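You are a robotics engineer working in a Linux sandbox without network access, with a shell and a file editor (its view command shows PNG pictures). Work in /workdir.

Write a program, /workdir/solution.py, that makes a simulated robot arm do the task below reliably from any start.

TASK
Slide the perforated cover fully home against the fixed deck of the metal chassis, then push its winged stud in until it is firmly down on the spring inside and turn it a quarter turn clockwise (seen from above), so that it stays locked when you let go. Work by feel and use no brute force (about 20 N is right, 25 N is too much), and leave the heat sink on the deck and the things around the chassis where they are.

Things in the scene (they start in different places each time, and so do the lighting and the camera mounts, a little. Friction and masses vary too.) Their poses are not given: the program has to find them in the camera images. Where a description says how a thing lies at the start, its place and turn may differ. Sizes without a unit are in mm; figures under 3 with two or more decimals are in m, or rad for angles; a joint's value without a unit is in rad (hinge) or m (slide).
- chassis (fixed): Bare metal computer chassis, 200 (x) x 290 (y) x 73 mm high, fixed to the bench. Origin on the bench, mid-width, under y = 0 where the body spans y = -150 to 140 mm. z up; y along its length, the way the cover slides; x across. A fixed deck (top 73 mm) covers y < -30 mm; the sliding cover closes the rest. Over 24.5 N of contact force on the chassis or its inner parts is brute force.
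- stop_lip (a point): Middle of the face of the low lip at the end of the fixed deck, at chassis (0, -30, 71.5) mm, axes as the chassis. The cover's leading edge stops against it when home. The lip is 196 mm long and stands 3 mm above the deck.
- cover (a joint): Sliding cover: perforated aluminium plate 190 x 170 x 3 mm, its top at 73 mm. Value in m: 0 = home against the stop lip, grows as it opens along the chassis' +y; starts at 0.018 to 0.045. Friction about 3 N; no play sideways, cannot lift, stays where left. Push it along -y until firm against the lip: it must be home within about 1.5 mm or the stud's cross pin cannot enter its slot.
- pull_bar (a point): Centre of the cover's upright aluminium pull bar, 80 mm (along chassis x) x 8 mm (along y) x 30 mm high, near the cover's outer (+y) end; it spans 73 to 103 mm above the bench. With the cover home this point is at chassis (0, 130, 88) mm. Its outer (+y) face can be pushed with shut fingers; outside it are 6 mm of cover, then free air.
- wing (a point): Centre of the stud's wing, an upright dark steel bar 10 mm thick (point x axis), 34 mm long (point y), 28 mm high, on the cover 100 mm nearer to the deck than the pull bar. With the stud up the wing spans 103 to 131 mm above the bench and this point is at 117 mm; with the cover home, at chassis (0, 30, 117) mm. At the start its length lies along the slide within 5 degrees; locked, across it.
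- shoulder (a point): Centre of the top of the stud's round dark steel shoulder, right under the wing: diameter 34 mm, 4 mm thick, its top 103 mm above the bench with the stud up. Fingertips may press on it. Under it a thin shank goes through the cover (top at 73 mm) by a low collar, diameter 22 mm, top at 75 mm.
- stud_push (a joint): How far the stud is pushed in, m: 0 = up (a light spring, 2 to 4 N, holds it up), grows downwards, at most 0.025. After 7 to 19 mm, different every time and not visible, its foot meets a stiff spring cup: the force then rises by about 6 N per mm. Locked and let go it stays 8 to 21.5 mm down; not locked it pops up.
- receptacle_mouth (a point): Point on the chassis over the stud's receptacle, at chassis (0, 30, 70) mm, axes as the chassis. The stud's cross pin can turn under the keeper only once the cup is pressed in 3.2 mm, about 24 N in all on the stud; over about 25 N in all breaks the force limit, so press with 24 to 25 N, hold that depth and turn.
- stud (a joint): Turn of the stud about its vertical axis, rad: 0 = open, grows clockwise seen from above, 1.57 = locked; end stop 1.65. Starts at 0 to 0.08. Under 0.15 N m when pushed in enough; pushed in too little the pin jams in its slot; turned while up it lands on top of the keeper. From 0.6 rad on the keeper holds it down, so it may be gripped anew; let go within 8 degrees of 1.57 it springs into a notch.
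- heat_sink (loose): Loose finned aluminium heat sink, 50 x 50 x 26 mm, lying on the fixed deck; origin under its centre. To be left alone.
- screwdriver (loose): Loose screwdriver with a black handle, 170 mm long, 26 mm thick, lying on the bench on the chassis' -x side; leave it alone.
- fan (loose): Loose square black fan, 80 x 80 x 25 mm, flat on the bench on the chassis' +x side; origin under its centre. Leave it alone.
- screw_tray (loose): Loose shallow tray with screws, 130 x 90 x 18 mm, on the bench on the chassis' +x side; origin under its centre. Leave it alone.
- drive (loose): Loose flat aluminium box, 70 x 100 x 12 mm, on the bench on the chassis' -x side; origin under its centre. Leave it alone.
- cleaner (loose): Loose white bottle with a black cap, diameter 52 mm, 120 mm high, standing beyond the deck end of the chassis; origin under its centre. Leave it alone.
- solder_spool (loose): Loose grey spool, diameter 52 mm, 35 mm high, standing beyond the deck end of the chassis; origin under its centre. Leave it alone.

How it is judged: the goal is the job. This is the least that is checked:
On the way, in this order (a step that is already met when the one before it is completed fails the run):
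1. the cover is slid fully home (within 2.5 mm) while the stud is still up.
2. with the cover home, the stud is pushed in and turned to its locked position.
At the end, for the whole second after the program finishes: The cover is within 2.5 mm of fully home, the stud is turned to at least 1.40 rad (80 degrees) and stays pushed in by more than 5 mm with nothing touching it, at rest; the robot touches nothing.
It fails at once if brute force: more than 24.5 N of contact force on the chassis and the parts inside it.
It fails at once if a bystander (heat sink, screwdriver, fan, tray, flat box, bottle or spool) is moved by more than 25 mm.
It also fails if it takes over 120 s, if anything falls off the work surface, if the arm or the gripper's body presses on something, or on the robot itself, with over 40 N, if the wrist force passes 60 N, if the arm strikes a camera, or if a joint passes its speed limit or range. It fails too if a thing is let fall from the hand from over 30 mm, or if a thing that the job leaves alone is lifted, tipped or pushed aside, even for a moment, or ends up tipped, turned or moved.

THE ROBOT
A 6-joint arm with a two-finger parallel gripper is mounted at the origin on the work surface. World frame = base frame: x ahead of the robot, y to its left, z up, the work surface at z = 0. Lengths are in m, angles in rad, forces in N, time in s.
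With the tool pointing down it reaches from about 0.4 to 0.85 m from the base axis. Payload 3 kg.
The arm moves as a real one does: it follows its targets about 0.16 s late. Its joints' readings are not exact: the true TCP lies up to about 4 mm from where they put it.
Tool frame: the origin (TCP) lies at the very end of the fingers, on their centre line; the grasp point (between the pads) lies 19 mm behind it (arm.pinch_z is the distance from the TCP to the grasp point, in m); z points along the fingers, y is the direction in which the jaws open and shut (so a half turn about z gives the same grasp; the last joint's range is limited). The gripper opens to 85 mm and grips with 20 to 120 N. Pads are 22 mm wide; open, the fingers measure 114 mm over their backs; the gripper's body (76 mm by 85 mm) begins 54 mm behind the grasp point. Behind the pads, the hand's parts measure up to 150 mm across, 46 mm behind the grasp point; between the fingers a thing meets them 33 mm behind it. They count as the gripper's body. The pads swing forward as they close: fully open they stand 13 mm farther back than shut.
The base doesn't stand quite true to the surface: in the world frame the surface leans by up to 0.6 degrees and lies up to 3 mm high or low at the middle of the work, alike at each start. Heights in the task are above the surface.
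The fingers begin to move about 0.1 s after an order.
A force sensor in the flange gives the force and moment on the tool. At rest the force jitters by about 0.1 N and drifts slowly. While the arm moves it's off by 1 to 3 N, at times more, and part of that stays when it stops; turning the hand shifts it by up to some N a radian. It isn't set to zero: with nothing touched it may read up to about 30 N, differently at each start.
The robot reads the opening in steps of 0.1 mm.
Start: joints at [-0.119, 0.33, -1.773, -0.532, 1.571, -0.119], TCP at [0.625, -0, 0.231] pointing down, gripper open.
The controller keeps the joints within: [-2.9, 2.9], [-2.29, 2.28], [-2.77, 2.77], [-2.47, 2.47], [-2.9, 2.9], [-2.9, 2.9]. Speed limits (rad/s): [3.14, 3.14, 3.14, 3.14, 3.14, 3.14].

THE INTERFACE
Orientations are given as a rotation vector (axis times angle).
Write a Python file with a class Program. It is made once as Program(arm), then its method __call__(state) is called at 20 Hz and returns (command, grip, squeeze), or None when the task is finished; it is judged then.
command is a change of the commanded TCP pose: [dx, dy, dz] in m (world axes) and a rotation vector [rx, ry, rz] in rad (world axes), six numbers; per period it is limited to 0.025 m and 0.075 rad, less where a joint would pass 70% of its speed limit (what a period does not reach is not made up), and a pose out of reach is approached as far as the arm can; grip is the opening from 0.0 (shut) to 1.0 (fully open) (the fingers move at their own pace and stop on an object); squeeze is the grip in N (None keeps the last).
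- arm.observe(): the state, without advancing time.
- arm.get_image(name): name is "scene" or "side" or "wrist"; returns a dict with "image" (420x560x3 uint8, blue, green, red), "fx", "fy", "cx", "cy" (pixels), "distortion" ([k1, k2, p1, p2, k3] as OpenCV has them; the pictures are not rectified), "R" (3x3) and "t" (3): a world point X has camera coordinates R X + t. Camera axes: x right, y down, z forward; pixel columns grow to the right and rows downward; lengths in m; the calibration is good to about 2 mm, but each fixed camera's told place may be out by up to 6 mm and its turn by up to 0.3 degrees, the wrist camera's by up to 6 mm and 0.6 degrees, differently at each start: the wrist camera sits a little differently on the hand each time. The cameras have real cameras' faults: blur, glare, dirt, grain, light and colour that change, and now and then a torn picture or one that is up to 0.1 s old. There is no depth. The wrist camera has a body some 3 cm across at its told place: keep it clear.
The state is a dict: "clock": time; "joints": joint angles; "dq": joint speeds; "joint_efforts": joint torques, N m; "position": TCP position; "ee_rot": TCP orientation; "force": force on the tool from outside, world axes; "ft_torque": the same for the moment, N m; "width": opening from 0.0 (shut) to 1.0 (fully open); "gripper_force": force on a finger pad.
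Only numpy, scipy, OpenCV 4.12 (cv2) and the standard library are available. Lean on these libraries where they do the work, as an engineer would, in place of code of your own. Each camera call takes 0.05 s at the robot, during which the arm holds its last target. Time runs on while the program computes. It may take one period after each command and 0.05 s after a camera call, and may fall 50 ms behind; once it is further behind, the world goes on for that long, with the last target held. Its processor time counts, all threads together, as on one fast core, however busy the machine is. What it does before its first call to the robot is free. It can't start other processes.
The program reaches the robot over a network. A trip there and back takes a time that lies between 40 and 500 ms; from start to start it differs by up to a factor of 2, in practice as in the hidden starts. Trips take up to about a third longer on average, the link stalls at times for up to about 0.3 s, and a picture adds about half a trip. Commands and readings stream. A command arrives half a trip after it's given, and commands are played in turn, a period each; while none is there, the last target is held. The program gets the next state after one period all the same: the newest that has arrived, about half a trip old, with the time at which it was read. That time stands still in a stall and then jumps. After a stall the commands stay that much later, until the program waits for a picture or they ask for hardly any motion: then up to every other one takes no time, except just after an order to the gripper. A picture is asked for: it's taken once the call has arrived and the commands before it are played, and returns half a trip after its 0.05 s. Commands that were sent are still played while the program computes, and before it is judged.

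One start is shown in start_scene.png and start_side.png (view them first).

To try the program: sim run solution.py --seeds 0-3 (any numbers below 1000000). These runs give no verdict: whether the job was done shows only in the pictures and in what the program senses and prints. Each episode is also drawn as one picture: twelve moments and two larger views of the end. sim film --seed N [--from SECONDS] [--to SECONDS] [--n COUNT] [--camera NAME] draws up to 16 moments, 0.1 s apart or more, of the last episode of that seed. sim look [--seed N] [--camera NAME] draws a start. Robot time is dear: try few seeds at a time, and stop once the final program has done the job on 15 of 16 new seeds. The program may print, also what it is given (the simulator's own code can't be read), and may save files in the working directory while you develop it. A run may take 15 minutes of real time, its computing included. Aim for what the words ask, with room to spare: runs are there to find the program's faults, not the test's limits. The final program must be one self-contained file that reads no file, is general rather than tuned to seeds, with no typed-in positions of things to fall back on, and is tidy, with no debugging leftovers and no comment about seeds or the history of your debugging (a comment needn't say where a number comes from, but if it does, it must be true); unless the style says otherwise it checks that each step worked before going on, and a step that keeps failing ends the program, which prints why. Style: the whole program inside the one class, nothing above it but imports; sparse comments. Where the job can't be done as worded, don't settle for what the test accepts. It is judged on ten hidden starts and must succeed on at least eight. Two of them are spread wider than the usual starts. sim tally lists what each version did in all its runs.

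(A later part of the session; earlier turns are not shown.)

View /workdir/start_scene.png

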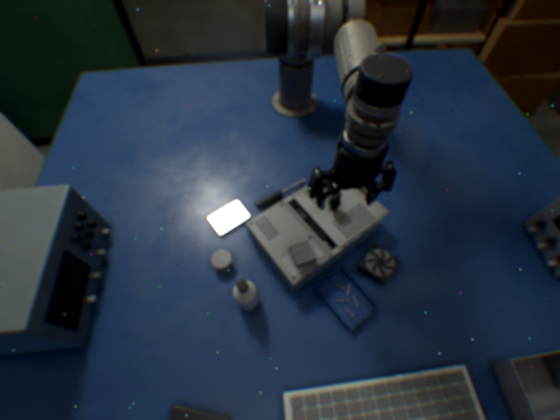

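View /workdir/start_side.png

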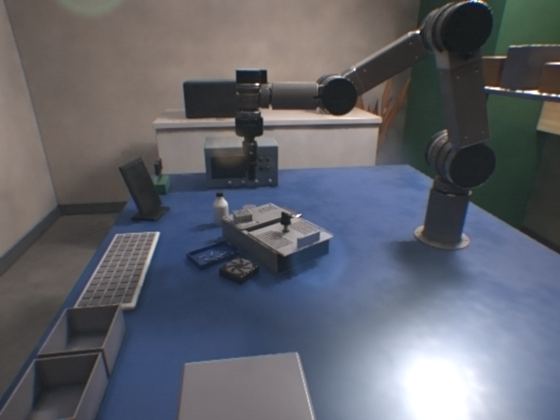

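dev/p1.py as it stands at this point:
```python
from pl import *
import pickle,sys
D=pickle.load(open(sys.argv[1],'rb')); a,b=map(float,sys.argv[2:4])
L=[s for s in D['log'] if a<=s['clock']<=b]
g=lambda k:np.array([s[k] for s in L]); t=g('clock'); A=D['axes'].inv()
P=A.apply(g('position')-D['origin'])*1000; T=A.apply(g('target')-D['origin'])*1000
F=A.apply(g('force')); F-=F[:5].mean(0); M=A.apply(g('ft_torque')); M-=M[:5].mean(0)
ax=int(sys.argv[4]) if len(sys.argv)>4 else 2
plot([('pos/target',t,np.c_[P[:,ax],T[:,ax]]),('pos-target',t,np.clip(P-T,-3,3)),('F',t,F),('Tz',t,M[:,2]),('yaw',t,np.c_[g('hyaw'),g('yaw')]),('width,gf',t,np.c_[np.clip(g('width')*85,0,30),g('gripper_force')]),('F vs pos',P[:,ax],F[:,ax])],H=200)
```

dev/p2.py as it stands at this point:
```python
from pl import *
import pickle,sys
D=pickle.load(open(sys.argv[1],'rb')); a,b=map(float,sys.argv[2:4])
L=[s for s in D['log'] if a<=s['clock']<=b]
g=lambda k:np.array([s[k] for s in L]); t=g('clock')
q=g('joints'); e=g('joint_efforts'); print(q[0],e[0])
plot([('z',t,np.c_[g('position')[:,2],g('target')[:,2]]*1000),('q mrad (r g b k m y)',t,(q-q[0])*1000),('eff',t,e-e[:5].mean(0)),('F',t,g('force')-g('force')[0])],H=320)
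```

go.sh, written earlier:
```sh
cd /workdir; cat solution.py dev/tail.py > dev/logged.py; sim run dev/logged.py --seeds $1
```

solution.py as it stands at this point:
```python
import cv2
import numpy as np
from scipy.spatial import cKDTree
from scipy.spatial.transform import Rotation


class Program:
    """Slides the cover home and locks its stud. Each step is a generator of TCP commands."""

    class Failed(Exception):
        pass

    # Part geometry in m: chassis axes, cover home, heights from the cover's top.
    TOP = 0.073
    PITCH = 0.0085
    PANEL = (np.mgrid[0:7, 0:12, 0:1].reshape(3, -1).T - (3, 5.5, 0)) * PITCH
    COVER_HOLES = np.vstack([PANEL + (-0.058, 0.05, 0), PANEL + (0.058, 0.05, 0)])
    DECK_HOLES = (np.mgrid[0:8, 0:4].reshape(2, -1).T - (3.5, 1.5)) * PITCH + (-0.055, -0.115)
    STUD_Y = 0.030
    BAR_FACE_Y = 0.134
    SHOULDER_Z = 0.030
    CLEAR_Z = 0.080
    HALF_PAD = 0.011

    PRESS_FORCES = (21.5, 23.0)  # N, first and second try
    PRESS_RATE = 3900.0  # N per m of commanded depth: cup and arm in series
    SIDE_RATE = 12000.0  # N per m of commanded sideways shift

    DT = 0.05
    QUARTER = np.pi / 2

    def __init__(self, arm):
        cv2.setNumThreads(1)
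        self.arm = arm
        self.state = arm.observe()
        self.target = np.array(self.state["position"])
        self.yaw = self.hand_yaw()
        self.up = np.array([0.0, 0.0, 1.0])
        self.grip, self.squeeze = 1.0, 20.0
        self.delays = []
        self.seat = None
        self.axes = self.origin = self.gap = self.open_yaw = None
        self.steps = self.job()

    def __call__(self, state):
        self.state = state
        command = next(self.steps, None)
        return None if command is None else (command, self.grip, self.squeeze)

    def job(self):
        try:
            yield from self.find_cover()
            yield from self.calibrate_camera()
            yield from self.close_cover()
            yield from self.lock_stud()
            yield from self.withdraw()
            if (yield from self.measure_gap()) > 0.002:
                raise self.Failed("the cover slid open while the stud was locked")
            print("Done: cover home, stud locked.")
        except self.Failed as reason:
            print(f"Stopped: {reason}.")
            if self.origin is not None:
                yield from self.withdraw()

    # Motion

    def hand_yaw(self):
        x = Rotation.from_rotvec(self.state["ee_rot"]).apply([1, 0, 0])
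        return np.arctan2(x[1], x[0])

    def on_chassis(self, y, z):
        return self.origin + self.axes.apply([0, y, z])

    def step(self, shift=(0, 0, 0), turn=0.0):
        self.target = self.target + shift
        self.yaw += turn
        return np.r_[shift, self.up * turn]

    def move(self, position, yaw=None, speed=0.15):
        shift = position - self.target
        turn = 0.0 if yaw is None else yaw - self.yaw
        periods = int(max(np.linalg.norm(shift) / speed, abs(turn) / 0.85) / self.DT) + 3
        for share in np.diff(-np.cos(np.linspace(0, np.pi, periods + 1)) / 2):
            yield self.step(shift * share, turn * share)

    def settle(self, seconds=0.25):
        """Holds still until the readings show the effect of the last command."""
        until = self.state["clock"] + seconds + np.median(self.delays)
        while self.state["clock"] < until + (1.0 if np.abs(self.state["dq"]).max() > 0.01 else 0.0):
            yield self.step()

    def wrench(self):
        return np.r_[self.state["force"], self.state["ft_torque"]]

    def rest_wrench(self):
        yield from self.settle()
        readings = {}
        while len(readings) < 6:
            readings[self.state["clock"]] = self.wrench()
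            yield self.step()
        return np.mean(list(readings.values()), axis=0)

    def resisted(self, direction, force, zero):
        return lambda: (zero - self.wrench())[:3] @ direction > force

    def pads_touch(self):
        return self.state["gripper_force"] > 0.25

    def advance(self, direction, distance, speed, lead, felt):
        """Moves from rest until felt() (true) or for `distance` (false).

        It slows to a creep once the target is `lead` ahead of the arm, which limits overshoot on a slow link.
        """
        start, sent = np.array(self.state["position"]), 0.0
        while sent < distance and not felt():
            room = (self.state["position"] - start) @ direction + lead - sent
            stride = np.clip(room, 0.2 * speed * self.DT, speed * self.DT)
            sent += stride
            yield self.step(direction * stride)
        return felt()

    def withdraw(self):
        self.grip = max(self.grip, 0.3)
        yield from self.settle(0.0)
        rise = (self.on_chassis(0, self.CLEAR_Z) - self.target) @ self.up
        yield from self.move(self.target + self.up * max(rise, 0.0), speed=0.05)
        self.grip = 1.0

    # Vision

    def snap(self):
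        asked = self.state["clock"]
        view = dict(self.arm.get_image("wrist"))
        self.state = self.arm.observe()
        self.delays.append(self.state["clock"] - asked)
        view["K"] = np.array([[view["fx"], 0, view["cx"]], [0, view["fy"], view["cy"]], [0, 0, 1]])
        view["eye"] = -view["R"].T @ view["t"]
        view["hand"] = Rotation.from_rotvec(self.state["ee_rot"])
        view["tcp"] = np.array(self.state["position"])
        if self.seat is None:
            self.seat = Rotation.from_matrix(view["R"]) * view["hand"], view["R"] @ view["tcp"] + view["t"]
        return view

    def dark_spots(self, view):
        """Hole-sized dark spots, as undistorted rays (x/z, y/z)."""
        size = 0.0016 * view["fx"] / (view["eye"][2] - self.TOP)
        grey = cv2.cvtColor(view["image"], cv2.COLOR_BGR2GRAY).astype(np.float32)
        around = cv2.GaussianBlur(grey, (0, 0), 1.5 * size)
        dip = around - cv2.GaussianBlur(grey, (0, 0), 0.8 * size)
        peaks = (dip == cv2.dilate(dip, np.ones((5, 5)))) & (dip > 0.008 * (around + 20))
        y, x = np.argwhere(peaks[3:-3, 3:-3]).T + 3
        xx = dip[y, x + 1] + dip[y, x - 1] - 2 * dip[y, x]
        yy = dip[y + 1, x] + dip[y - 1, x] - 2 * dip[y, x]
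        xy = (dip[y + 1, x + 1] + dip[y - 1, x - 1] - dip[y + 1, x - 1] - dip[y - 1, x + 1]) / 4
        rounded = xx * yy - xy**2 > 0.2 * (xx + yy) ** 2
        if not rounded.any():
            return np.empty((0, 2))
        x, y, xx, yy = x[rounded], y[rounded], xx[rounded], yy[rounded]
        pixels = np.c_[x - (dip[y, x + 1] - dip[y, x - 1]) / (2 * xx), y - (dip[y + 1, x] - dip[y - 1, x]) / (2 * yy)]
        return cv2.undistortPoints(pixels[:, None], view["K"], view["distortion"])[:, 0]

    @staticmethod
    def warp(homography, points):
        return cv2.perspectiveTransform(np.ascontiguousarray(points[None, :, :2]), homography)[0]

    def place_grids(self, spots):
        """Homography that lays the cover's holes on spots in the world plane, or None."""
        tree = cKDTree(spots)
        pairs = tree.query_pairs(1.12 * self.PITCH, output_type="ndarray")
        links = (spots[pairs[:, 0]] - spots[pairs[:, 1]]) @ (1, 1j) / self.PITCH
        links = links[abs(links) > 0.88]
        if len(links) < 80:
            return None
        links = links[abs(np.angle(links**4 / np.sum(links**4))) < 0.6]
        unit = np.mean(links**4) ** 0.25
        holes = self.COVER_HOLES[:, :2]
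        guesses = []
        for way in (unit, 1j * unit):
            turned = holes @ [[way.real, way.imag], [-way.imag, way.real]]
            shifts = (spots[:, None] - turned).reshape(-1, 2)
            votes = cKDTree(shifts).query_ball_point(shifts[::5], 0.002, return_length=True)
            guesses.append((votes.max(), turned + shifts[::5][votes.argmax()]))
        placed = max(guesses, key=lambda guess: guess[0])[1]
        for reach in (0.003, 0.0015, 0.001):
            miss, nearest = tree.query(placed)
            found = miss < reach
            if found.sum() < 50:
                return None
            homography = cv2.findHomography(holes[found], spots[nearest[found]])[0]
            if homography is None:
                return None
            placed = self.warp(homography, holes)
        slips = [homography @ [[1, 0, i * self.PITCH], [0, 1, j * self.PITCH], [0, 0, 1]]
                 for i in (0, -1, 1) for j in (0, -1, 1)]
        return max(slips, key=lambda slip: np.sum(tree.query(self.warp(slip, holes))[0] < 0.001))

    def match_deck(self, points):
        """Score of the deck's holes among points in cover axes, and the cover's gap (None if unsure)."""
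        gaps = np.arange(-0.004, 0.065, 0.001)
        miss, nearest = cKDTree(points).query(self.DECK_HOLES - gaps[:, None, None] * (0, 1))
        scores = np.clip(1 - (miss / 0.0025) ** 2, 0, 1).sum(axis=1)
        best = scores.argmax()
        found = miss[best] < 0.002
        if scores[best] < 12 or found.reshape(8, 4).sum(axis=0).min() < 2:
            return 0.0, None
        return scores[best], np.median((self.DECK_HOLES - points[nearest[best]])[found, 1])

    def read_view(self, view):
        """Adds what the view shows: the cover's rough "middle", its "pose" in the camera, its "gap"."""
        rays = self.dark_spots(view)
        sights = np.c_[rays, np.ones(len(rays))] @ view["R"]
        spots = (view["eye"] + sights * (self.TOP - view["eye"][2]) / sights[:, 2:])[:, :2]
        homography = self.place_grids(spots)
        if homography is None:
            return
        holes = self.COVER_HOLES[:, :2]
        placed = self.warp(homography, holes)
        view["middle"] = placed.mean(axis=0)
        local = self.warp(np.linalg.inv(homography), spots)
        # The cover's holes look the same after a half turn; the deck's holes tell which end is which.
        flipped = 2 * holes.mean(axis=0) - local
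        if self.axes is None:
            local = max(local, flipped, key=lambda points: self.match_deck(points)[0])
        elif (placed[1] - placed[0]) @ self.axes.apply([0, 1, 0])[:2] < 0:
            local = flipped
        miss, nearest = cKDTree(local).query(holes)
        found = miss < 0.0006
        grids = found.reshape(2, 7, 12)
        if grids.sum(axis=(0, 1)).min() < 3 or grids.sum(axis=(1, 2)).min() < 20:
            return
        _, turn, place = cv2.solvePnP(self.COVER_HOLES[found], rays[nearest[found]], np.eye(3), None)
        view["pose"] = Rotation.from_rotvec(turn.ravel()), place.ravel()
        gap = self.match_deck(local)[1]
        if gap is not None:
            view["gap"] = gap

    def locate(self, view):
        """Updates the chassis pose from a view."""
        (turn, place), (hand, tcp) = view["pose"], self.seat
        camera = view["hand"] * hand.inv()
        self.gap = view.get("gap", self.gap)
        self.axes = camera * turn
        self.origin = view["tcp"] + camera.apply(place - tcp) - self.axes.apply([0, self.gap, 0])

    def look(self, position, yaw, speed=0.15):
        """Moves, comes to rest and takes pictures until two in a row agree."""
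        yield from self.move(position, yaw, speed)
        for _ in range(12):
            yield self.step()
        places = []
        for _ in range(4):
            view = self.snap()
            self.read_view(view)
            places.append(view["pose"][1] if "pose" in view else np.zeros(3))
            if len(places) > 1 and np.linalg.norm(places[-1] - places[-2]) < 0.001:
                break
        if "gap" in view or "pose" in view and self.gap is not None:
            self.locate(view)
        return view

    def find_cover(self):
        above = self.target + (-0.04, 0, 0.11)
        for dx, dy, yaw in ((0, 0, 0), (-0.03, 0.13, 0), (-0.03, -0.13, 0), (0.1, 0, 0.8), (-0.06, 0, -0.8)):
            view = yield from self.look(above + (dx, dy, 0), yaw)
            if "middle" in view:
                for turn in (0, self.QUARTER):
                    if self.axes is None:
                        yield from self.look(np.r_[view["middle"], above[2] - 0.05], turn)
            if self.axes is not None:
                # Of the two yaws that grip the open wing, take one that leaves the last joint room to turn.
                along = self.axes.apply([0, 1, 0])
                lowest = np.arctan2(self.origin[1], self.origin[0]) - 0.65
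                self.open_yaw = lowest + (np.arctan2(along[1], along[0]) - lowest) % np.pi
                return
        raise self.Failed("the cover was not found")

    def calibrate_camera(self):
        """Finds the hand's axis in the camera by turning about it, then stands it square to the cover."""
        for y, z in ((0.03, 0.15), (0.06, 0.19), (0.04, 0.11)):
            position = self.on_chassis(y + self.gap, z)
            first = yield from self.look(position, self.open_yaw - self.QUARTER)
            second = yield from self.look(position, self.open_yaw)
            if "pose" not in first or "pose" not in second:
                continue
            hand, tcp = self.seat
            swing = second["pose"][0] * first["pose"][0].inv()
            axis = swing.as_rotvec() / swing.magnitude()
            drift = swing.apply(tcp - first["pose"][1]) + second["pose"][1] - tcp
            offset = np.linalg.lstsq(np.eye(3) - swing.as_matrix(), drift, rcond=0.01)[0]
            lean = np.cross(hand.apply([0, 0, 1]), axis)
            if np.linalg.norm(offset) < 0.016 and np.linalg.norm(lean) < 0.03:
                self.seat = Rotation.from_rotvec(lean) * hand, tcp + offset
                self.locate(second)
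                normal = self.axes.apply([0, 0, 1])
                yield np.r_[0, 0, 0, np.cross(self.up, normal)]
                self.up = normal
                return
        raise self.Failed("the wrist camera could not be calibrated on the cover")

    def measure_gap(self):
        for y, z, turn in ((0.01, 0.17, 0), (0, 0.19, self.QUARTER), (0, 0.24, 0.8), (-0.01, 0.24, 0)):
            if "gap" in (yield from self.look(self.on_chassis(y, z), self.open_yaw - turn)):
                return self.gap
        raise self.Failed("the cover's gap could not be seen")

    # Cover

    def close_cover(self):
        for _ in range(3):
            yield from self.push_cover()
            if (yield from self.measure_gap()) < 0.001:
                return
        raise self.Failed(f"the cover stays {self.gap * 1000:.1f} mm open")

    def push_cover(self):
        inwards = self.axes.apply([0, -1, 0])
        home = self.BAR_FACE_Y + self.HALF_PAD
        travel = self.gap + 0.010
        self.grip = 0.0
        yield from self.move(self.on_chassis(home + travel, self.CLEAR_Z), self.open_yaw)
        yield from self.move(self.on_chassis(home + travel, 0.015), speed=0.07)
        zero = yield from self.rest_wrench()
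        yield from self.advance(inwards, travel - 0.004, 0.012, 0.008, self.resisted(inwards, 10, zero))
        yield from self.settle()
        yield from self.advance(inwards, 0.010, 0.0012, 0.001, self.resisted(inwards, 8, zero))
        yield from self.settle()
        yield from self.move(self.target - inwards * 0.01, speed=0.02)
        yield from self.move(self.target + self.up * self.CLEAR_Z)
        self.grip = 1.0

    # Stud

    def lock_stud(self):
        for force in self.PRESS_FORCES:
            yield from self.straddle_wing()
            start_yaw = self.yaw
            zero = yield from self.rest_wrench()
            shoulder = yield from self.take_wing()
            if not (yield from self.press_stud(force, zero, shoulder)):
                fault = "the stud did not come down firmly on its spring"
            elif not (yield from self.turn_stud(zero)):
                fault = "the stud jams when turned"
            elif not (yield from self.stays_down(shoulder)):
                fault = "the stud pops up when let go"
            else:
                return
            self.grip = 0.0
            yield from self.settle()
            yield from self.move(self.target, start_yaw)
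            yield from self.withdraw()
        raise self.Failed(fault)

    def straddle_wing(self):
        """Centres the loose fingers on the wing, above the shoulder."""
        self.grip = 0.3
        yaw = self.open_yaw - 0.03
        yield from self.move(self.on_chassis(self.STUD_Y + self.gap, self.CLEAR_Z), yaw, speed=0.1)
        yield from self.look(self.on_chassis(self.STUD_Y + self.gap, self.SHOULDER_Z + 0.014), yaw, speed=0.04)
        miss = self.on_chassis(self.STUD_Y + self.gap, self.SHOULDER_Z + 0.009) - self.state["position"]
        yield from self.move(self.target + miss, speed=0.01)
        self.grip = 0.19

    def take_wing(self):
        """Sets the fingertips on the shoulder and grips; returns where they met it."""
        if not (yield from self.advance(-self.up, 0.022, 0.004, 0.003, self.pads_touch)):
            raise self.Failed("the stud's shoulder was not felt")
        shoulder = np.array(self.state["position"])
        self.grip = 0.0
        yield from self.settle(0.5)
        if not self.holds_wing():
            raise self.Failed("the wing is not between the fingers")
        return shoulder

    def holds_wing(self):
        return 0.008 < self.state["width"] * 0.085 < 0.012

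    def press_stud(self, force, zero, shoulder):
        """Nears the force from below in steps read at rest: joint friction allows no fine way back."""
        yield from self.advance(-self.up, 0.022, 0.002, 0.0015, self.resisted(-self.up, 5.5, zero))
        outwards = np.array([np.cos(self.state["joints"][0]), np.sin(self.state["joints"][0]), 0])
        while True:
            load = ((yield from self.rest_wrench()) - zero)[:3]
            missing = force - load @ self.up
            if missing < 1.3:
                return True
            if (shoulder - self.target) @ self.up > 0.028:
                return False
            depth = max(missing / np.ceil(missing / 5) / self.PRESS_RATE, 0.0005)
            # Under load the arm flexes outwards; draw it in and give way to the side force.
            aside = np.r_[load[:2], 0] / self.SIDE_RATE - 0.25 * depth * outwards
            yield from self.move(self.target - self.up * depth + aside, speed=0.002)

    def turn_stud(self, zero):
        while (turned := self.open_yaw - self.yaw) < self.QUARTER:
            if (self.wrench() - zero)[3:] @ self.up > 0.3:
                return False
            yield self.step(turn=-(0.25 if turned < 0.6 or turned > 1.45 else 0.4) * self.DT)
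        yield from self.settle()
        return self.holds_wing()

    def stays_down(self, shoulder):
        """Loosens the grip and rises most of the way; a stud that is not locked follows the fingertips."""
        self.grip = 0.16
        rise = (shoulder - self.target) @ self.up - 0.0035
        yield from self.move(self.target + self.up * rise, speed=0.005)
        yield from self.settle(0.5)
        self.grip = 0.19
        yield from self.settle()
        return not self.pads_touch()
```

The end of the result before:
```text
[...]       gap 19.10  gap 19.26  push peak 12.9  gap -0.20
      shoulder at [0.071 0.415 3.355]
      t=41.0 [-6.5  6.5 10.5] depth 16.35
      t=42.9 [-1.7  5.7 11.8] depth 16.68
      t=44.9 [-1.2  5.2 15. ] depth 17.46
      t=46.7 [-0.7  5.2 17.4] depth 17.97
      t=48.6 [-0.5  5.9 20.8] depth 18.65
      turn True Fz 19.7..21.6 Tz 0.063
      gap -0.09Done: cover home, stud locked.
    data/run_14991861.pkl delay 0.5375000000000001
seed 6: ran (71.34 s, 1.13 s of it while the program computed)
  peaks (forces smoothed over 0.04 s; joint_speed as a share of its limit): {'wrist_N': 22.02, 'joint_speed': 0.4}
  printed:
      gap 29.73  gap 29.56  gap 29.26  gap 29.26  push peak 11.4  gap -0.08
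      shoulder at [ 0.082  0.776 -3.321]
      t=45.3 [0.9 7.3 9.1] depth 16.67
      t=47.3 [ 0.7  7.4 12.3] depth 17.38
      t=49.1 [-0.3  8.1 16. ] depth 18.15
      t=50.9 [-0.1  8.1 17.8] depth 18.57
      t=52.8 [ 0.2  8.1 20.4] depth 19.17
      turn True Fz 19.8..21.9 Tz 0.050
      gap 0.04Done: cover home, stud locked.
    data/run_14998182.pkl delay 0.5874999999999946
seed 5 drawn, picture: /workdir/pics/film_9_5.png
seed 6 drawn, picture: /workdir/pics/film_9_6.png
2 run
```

```bash
cd /workdir; python3 dev/p1.py data/run_14914346.pkl 12 26 1; cp m.png m2.png; python3 dev/p1.py data/run_14914346.pkl 31 76
```

View /workdir/m.png

View /workdir/m2.png

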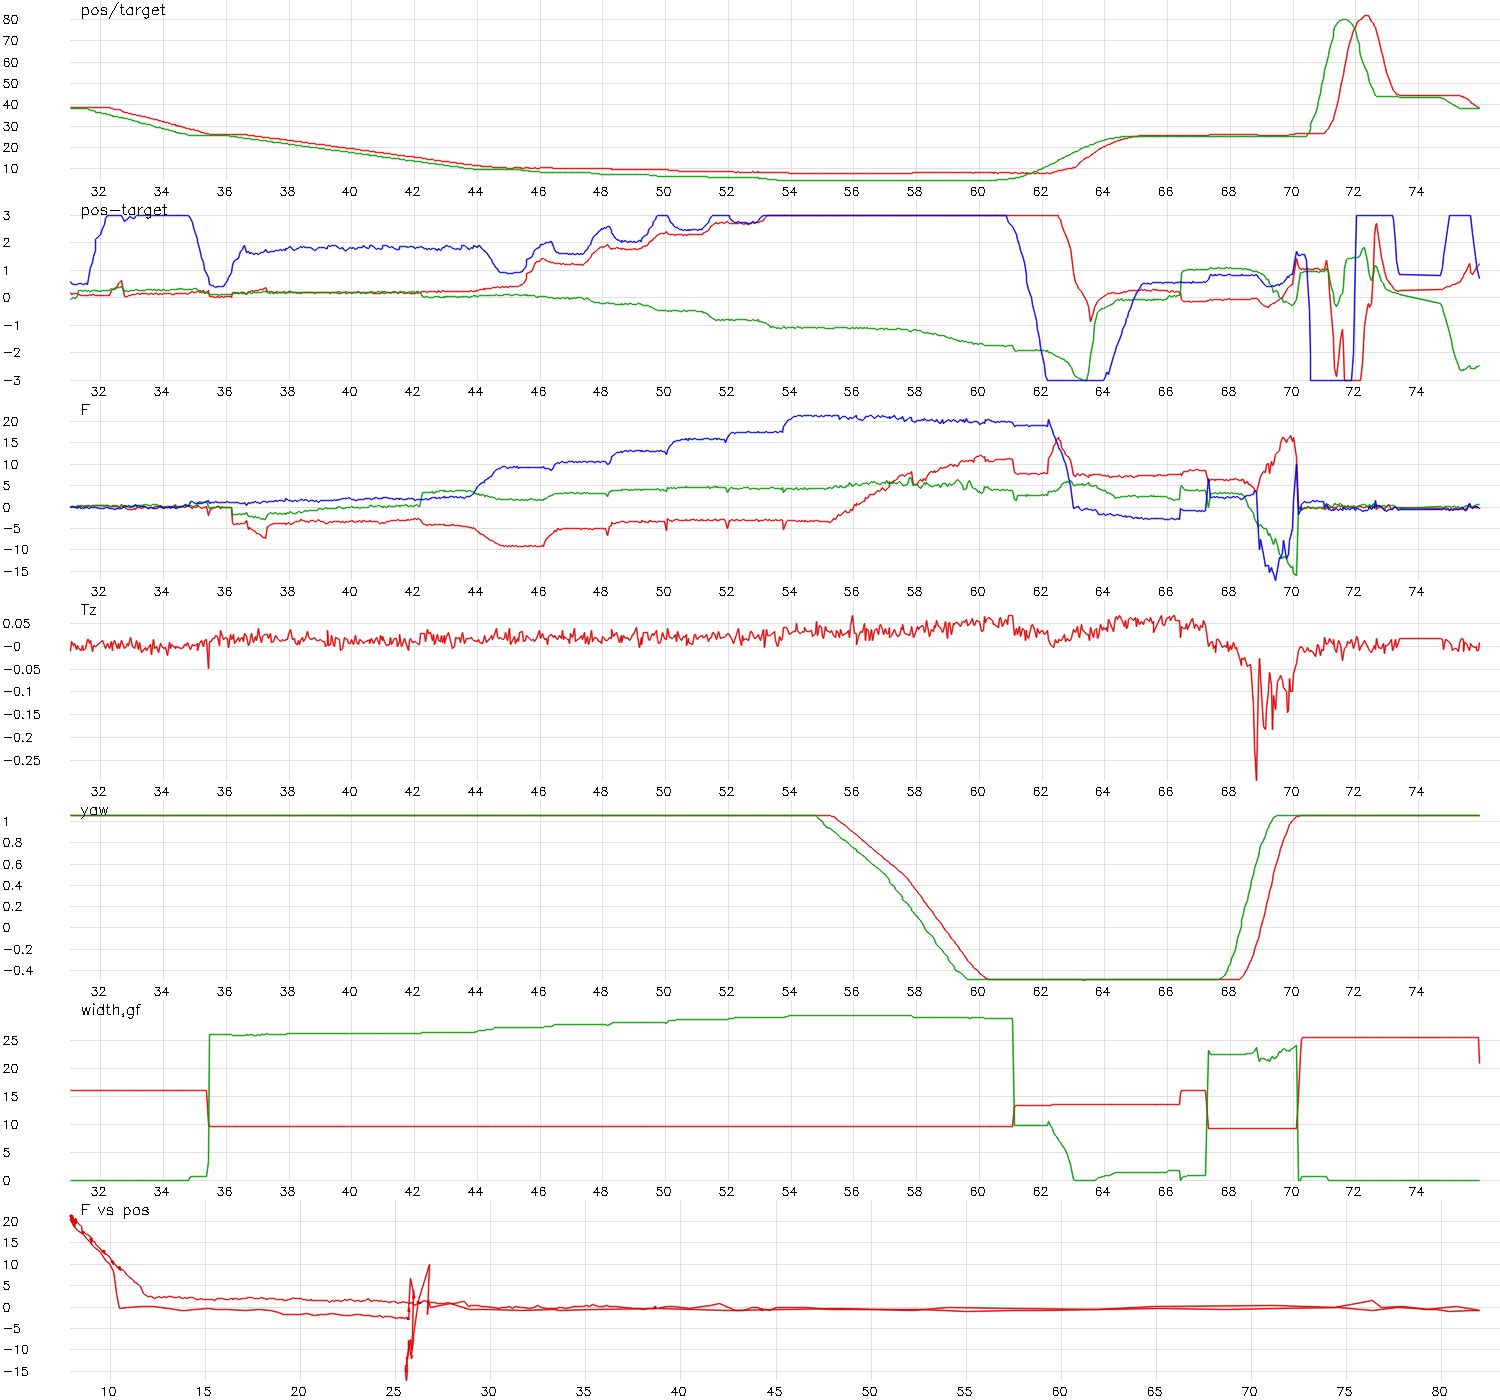

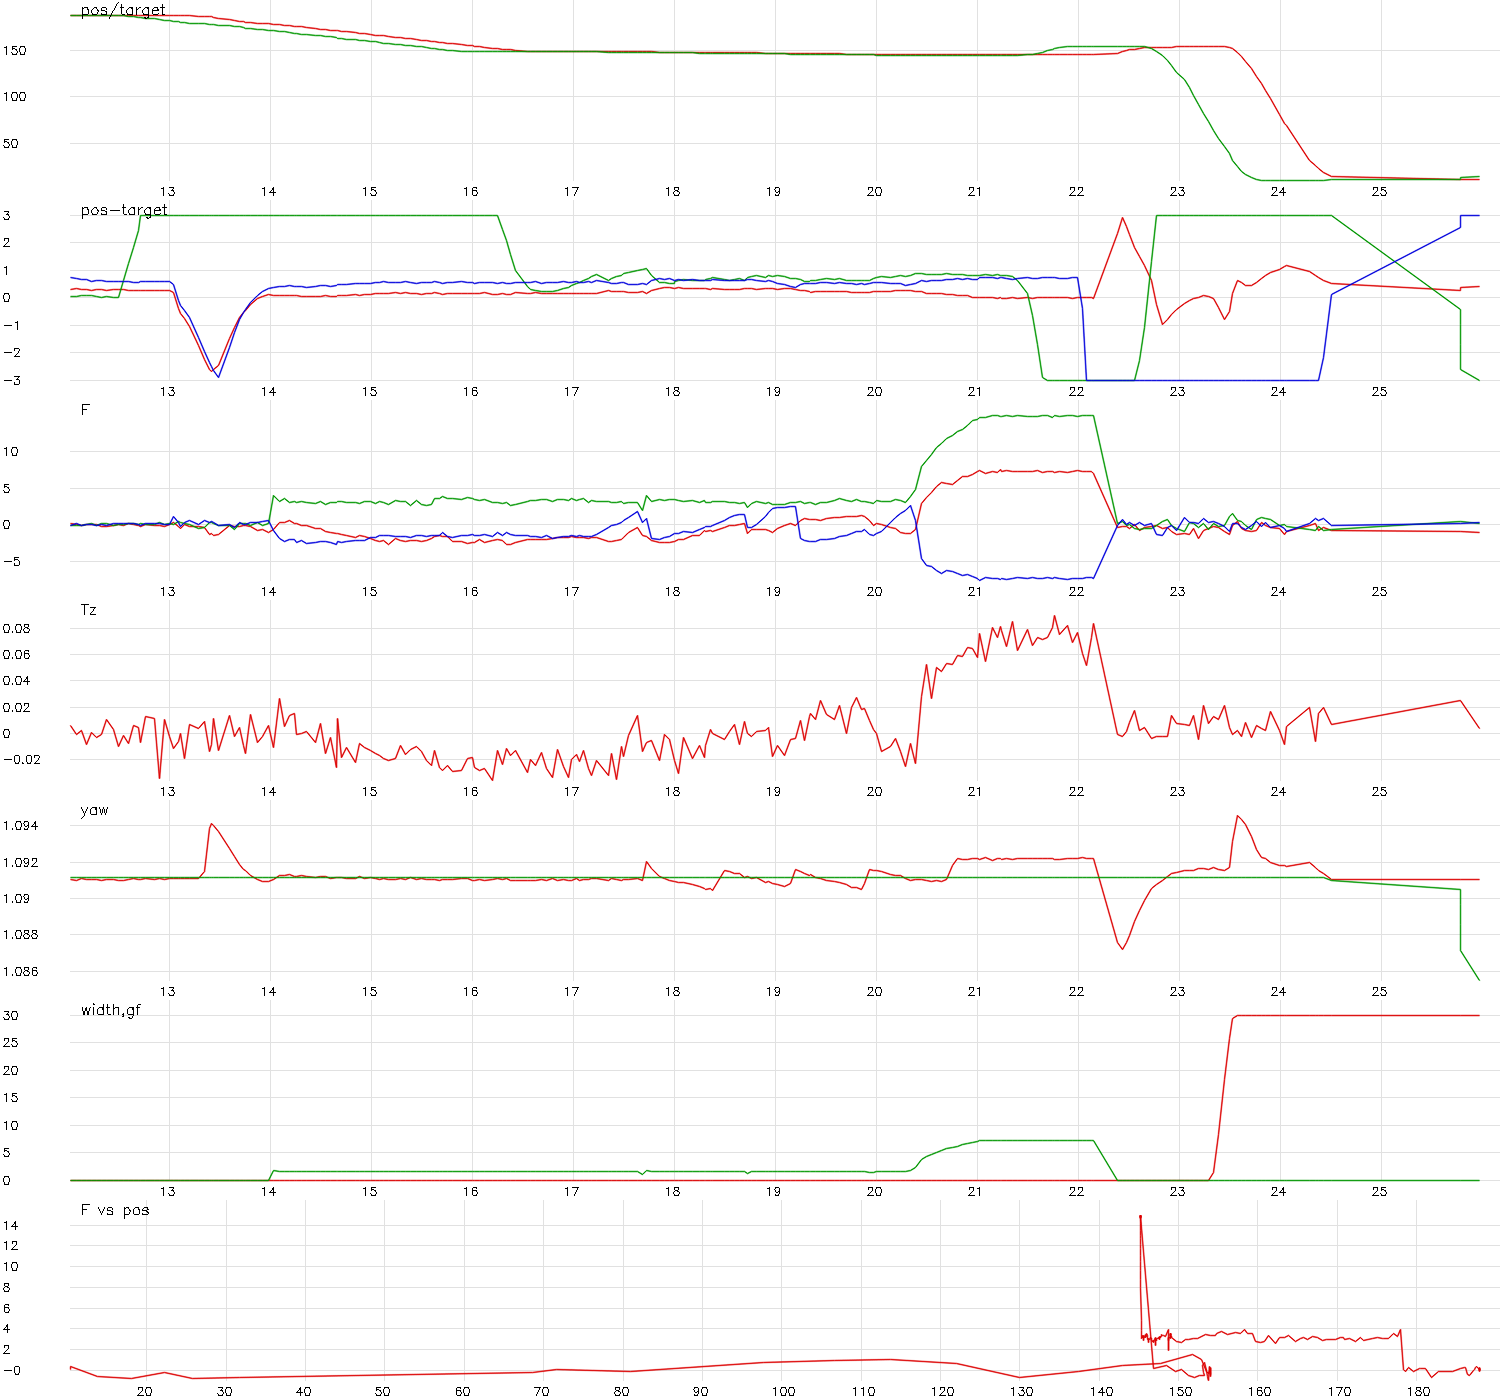

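```bash
cd /workdir; python3 dev/p2.py data/run_14914346.pkl 43 56; python3 - <<'E'
import pickle,glob,numpy as np
np.set_printoptions(precision=2,suppress=True)
Q=[];P=[];S=[]
for f in glob.glob('data/run_*'):
    L=pickle.load(open(f,'rb'))['log']; q=np.array([l['joints'] for l in L]); p=np.array([l['position'] for l in L])
    Q.append(q);P.append(p);S.append((f,q[p[:,2].argmin()],p[p[:,2].argmin()]))
Q=np.vstack(Q);P=np.vstack(P)
def B(q):
    a=np.c_[q[:,1],q[:,1]-q[:,2],q[:,1]-q[:,2]+q[:,3]]; return np.c_[np.sin(a[:,:2]),np.cos(a),np.ones(len(a))]
r=P[:,0]*np.cos(Q[:,0])+P[:,1]*np.sin(Q[:,0])
C=np.linalg.lstsq(B(Q),np.c_[r,P[:,2]],rcond=None)[0]; print(C.T)
for f,q,p in S:
    J=np.array([((B((q+d*1e-5)[None])-B(q[None]))@C)[0]/1e-5 for d in np.array([[0,1,0,-1,0,0],[0,0,1,1,0,0.]])]).T
    print(f,p,'rows q2,q3; cols r,z',np.linalg.inv(J).ravel())
E
```

View /workdir/m.png

```text
[-0.17872727  0.49699916 -2.13822056 -1.05001081  1.56727683 -1.23869785] [-18.68395823  -7.21513798   0.59703612 -13.47305873  -1.94766475
   0.48956977]
[[ 0.36  0.31 -0.    0.    0.23  0.23]
 [ 0.    0.    0.36  0.31  0.23  0.05]]
data/run_14033105.pkl [0.71 0.04 0.08] rows q2,q3; cols r,z [ 1.94 -1.97  4.19  0.27]
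data/run_14914346.pkl [ 0.56 -0.02  0.08] rows q2,q3; cols r,z [ 1.52 -2.92  3.39  0.37]
data/run_14998182.pkl [ 0.61 -0.06  0.08] rows q2,q3; cols r,z [ 1.63 -2.51  3.57  0.34]
data/run_88688037.pkl [0.58 0.04 0.09] rows q2,q3; cols r,z [ 1.57 -2.75  3.45  0.37]
data/run_14030679.pkl [ 0.55 -0.02  0.09] rows q2,q3; cols r,z [ 1.54 -2.98  3.36  0.42]
data/run_14991861.pkl [ 0.53 -0.06  0.08] rows q2,q3; cols r,z [ 1.47 -3.21  3.31  0.41]
```

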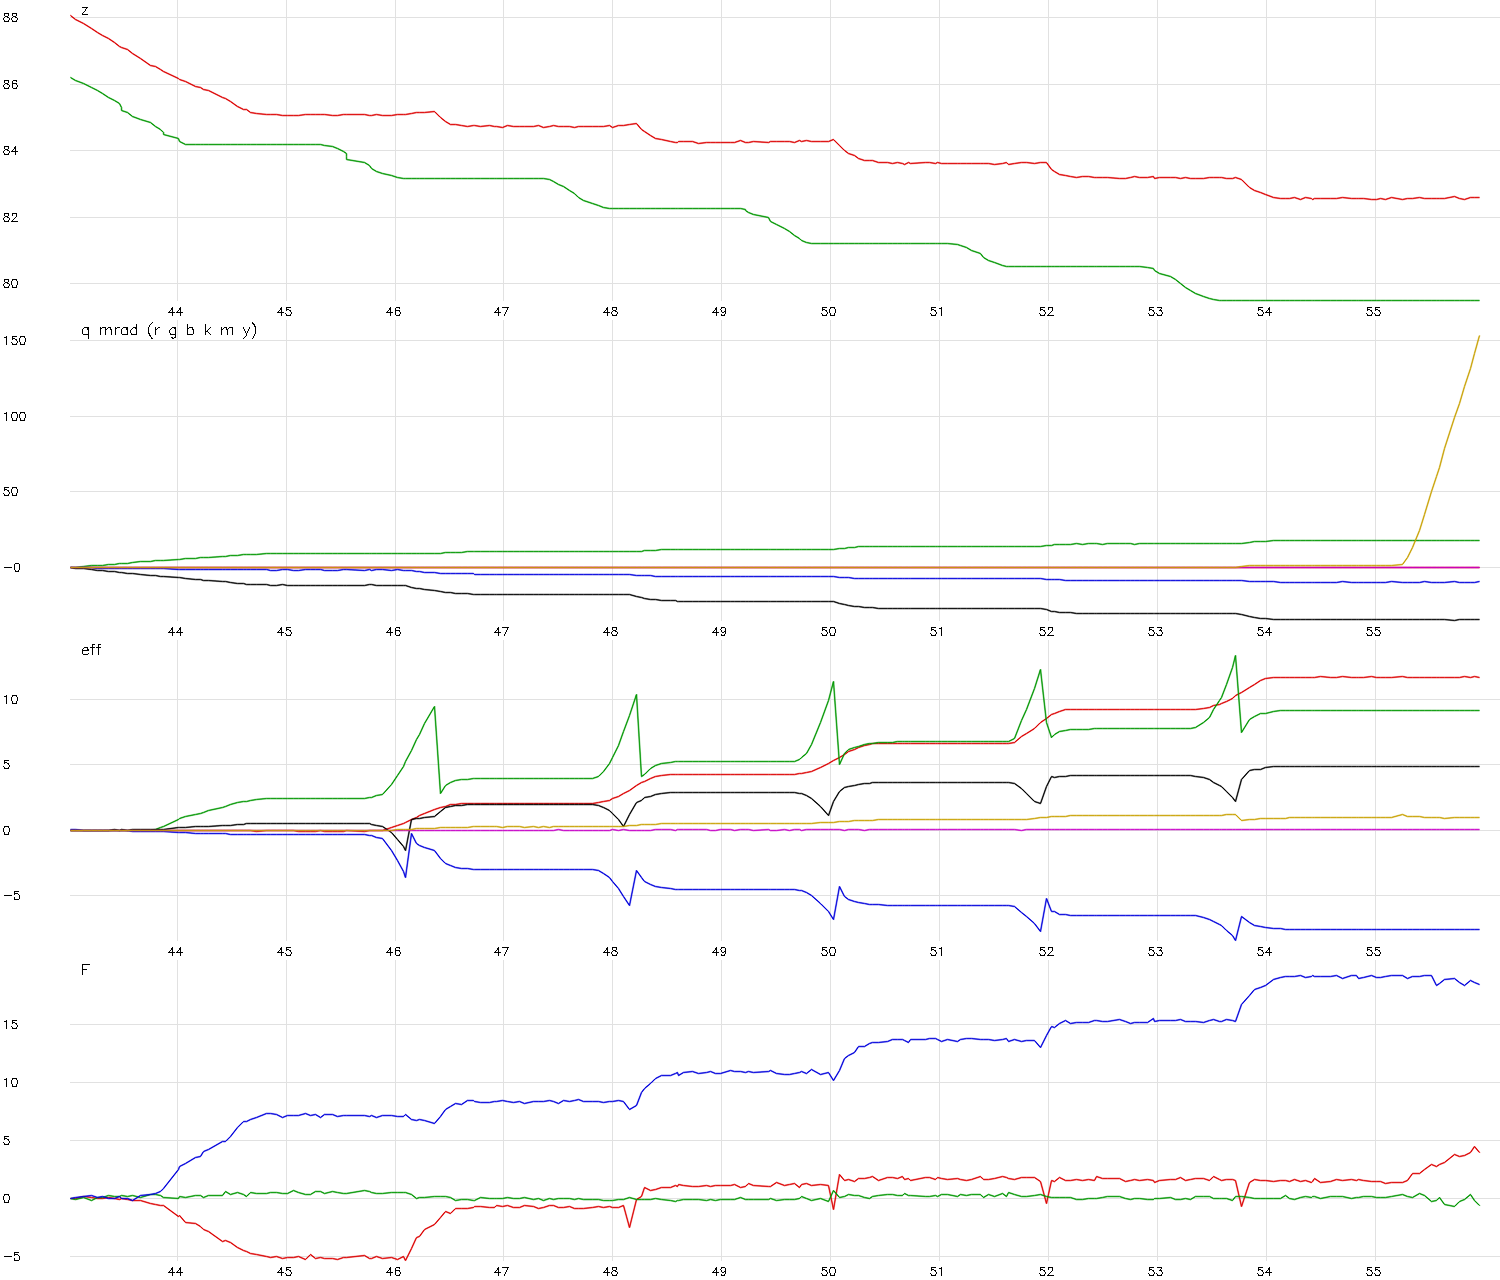

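```bash
cd /workdir; python3 - <<'E'
s=open('solution.py').read()
def rep(a,b):
    global s
    assert s.count(a)==1,a
    s=s.replace(a,b)
def between(a,b,new):
    global s
    i=s.index(a); j=s.index(b,i) if b else len(s)
    s=s[:i]+new+s[j:]
between('    PRESS_FORCES','    DT =','''    PRESS_FORCES = (21.0, 22.5)  # N, first and second try
    PRESS_RATE = 3600.0  # N per m of commanded depth: cup and arm in series
    SIDE_RATE = 8000.0  # N per m of commanded shift towards the base
    LAST_RETRY = 70.0  # s

''')
rep('travel - 0.004, 0.012','travel - 0.003, 0.012')
rep('0.010, 0.0012, 0.001, self.resisted(inwards, 8, zero)','0.008, 0.0008, 0.0007, self.resisted(inwards, 7, zero)')
rep('''                return
            self.grip = 0.0
''','''                return
            if self.state["clock"] > self.LAST_RETRY:
                break
            self.grip = 0.0
''')
between('    def straddle_wing','    def holds_wing','''    def outwards(self):
        base = self.state["joints"][0]
        return np.array([np.cos(base), np.sin(base), 0.0])

    def straddle_wing(self):
        """Centres the loose fingers on the wing, above the shoulder."""
        self.grip = 0.5
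        y, yaw = self.STUD_Y + self.gap, self.open_yaw - 0.03
        # The base joint sticks on small corrections, so each approach takes a run-up from the same side.
        run_up = 0.008 * np.cross(self.outwards(), self.up)
        yield from self.move(self.on_chassis(y, self.CLEAR_Z) + run_up, yaw, speed=0.1)
        yield from self.look(self.on_chassis(y, self.SHOULDER_Z + 0.02), yaw, speed=0.03)
        goal = self.target + self.on_chassis(y, self.SHOULDER_Z + 0.009) - self.state["position"]
        yield from self.move((self.target + goal) / 2 + run_up, speed=0.012)
        yield from self.move(goal, speed=0.01)
        yield from self.settle(0.0)
        self.grip = 0.19

    def take_wing(self):
        """Sets the fingertips on the shoulder and grips; returns the target at which they met it."""
        if not (yield from self.advance(-self.up, 0.022, 0.004, 0.003, self.pads_touch)):
            raise self.Failed("the stud's shoulder was not felt")
        shoulder = self.target + self.up * ((self.state["position"] - self.target) @ self.up)
        self.grip = 0.0
        yield from self.settle(0.5)
        if not self.holds_wing():
            raise self.Failed("the wing is not between the fingers")
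        return shoulder

''')
between('        outwards = np.array([np.cos(self.state','    def turn_stud','''        while True:
            load = ((yield from self.rest_wrench()) - zero)[:3]
            missing = force - load @ self.up
            if missing < 1.3:
                return True
            if (shoulder - self.target) @ self.up > 0.028:
                return False
            # Under load the arm flexes outwards: draw it in, and shed side force before the last step.
            relief = 0.0
            if missing > 7.5:
                missing = min(missing - 4.5, 7.0)
                relief = np.clip(-load @ self.outwards() / self.SIDE_RATE, 0, 0.0008)
            depth = missing / self.PRESS_RATE
            shift = self.up * (depth + 0.7 * relief) + self.outwards() * (0.28 * depth + relief)
            yield from self.move(self.target - shift, speed=0.002)

''')
between('        self.grip = 0.16',None,'''        self.grip = 0.2
        yield from self.move(shoulder - self.up * 0.0035, speed=0.005)
        self.grip = 0.28
        yield from self.settle(0.5)
        return not self.pads_touch()
''')
open('solution.py','w').write(s)
E
bash dev/go.sh 0-1; bash dev/go.sh 7-8
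```

```text
seed 0: ran (71.88 s, 0.53 s of it while the program computed)
  peaks (forces smoothed over 0.04 s; joint_speed as a share of its limit): {'wrist_N': 21.7, 'joint_speed': 0.4}
  printed:
      gap 32.51  gap 31.71  gap 32.60  gap 32.60  push peak 13.0  gap -0.02
      shoulder at [-0.269  0.101 -0.997]
      t=48.7 [-6.2 -0.4  9.5] depth 18.14
      t=51.4 [-2.2 -0.4 15.2] depth 19.41
      t=53.6 [-2.9 -0.4 20.1] depth 20.54
      turn True Fz 19.4..20.9 Tz 0.086
      gap 0.27Done: cover home, stud locked.
    data/run_15387068.pkl delay 0.6042000000000014
seed 1: ran (72.41 s, 0.28 s of it while the program computed)
  peaks (forces smoothed over 0.04 s; joint_speed as a share of its limit): {'wrist_N': 20.63, 'joint_speed': 0.4}
  printed:
      gap 32.51  gap 32.55  gap 32.53  gap 32.53  push peak 10.3  gap -0.21
      shoulder at [-0.2    0.248 -0.08 ]
      t=49.4 [-4.4  2.5  9.6] depth 17.36
      t=52.0 [-2.   2.8 15. ] depth 18.56
      t=54.3 [-3.4  2.9 19.9] depth 19.65
      turn True Fz 18.9..20.5 Tz 0.024
      gap 0.14Done: cover home, stud locked.
    data/run_15387553.pkl delay 0.6375000000000011
seed 0 drawn, picture: /workdir/pics/film_11_0.png
seed 1 drawn, picture: /workdir/pics/film_11_1.png
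2 run
seed 7: ran (68.34 s, 0.59 s of it while the program computed)
  peaks (forces smoothed over 0.04 s; joint_speed as a share of its limit): {'wrist_N': 21.18, 'joint_speed': 0.4}
  printed:
      gap 39.15  gap 39.07  push peak 8.8  gap -0.40
      shoulder at [-0.211  0.204 -0.443]
      t=47.0 [0.5 1.4 9.3] depth 12.18
      t=49.4 [-0.4  1.7 15.4] depth 13.48
      t=51.5 [-0.9  1.6 20.5] depth 14.47
      turn True Fz 19.3..21.1 Tz 0.038
      gap -0.35Done: cover home, stud locked.
    data/run_15465210.pkl delay 0.5917000000000003
seed 8: ran (70.83 s, 0.62 s of it while the program computed)
  peaks (forces smoothed over 0.04 s; joint_speed as a share of its limit): {'wrist_N': 21.99, 'joint_speed': 0.4}
  printed:
      view rejected 2.0 True
      view rejected 2.6 True
      gap 20.41  gap 20.50  gap 20.69  gap 20.69  push peak 8.5  gap -0.06
      shoulder at [-0.278 -0.025 -0.2  ]
      t=49.3 [-1.2 -2.7  9.4] depth 11.41
      t=51.7 [-0.6 -2.6 14.9] depth 12.64
      t=53.9 [-0.8 -2.5 19.7] depth 13.64
      turn True Fz 19.3..21.0 Tz 0.031
      gap 0.17Done: cover home, stud locked.
    data/run_15466778.pkl delay 0.633300000000002
seed 7 drawn, picture: /workdir/pics/film_13_7.png
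seed 8 drawn, picture: /workdir/pics/film_13_8.png
2 run
```

View /workdir/pics/film_13_8.png

```bash
cd /workdir; cat > dev/stress.py <<'E'
import sys,pickle,glob; sys.path.insert(0,'.')
from solution import *
rng=np.random.default_rng(0)
def tear(I):
    I=I.copy(); r=rng.integers(60,260); I[r:]=np.roll(I[r:],rng.integers(2,12),1); return I
F=dict(clean=lambda I:I,blur=lambda I:cv2.GaussianBlur(I,(0,0),1.8),dark=lambda I:I*.35+rng.normal(0,5,I.shape),bright=lambda I:I*1.6,both=lambda I:cv2.GaussianBlur(I,(0,0),1.5)*.6+rng.normal(0,7,I.shape),blank=lambda I:0*I,tear=tear)
P=Program.__new__(Program)
for n,f in F.items():
    tot=ok=bad=g=gt=gb=0
    for fn in sorted(glob.glob('data/run_1[45][349]*')):
        D=pickle.load(open(fn,'rb'))
        for i,v in enumerate(D['pics'][::2]):
            if 'pose' not in v: continue
            w={k:x for k,x in v.items() if k not in('pose','gap','middle')}; w['image']=np.clip(f(v['image'].astype(float)),0,255).astype(np.uint8)
            P.axes=D['axes'] if i or 'gap' not in v else None; P.read_view(w); tot+=1; gt+='gap' in v
            if 'pose' in w:
                ok+=1; bad+=np.linalg.norm(w['pose'][1]-v['pose'][1])>.001
                if 'gap' in w and 'gap' in v: g+=1; gb+=abs(w['gap']-v['gap'])>.001
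    print(n,'pose',ok,'/',tot,'off>1mm',bad,'gap',g,'/',gt,'off',gb)
E
python3 dev/stress.py
```

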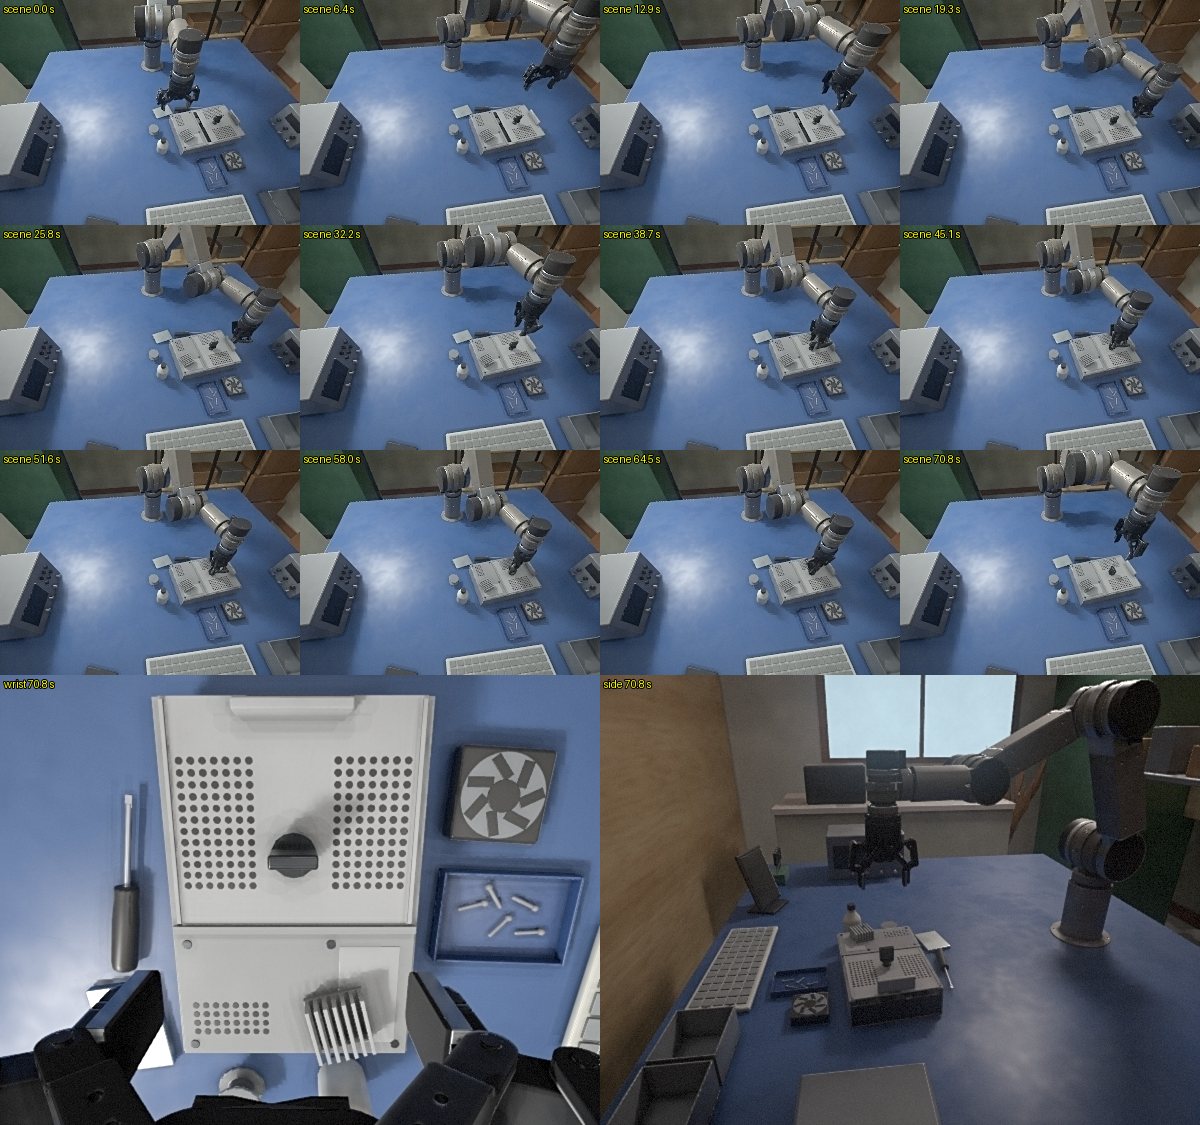

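```text
clean pose 44 / 44 off>1mm 0 gap 34 / 34 off 0
blur pose 44 / 44 off>1mm 0 gap 33 / 34 off 0
dark pose 44 / 44 off>1mm 0 gap 33 / 34 off 0
bright pose 42 / 44 off>1mm 0 gap 32 / 34 off 1
both pose 44 / 44 off>1mm 0 gap 33 / 34 off 0
blank pose 0 / 44 off>1mm 0 gap 0 / 34 off 0
tear pose 21 / 44 off>1mm 9 gap 15 / 34 off 1
```

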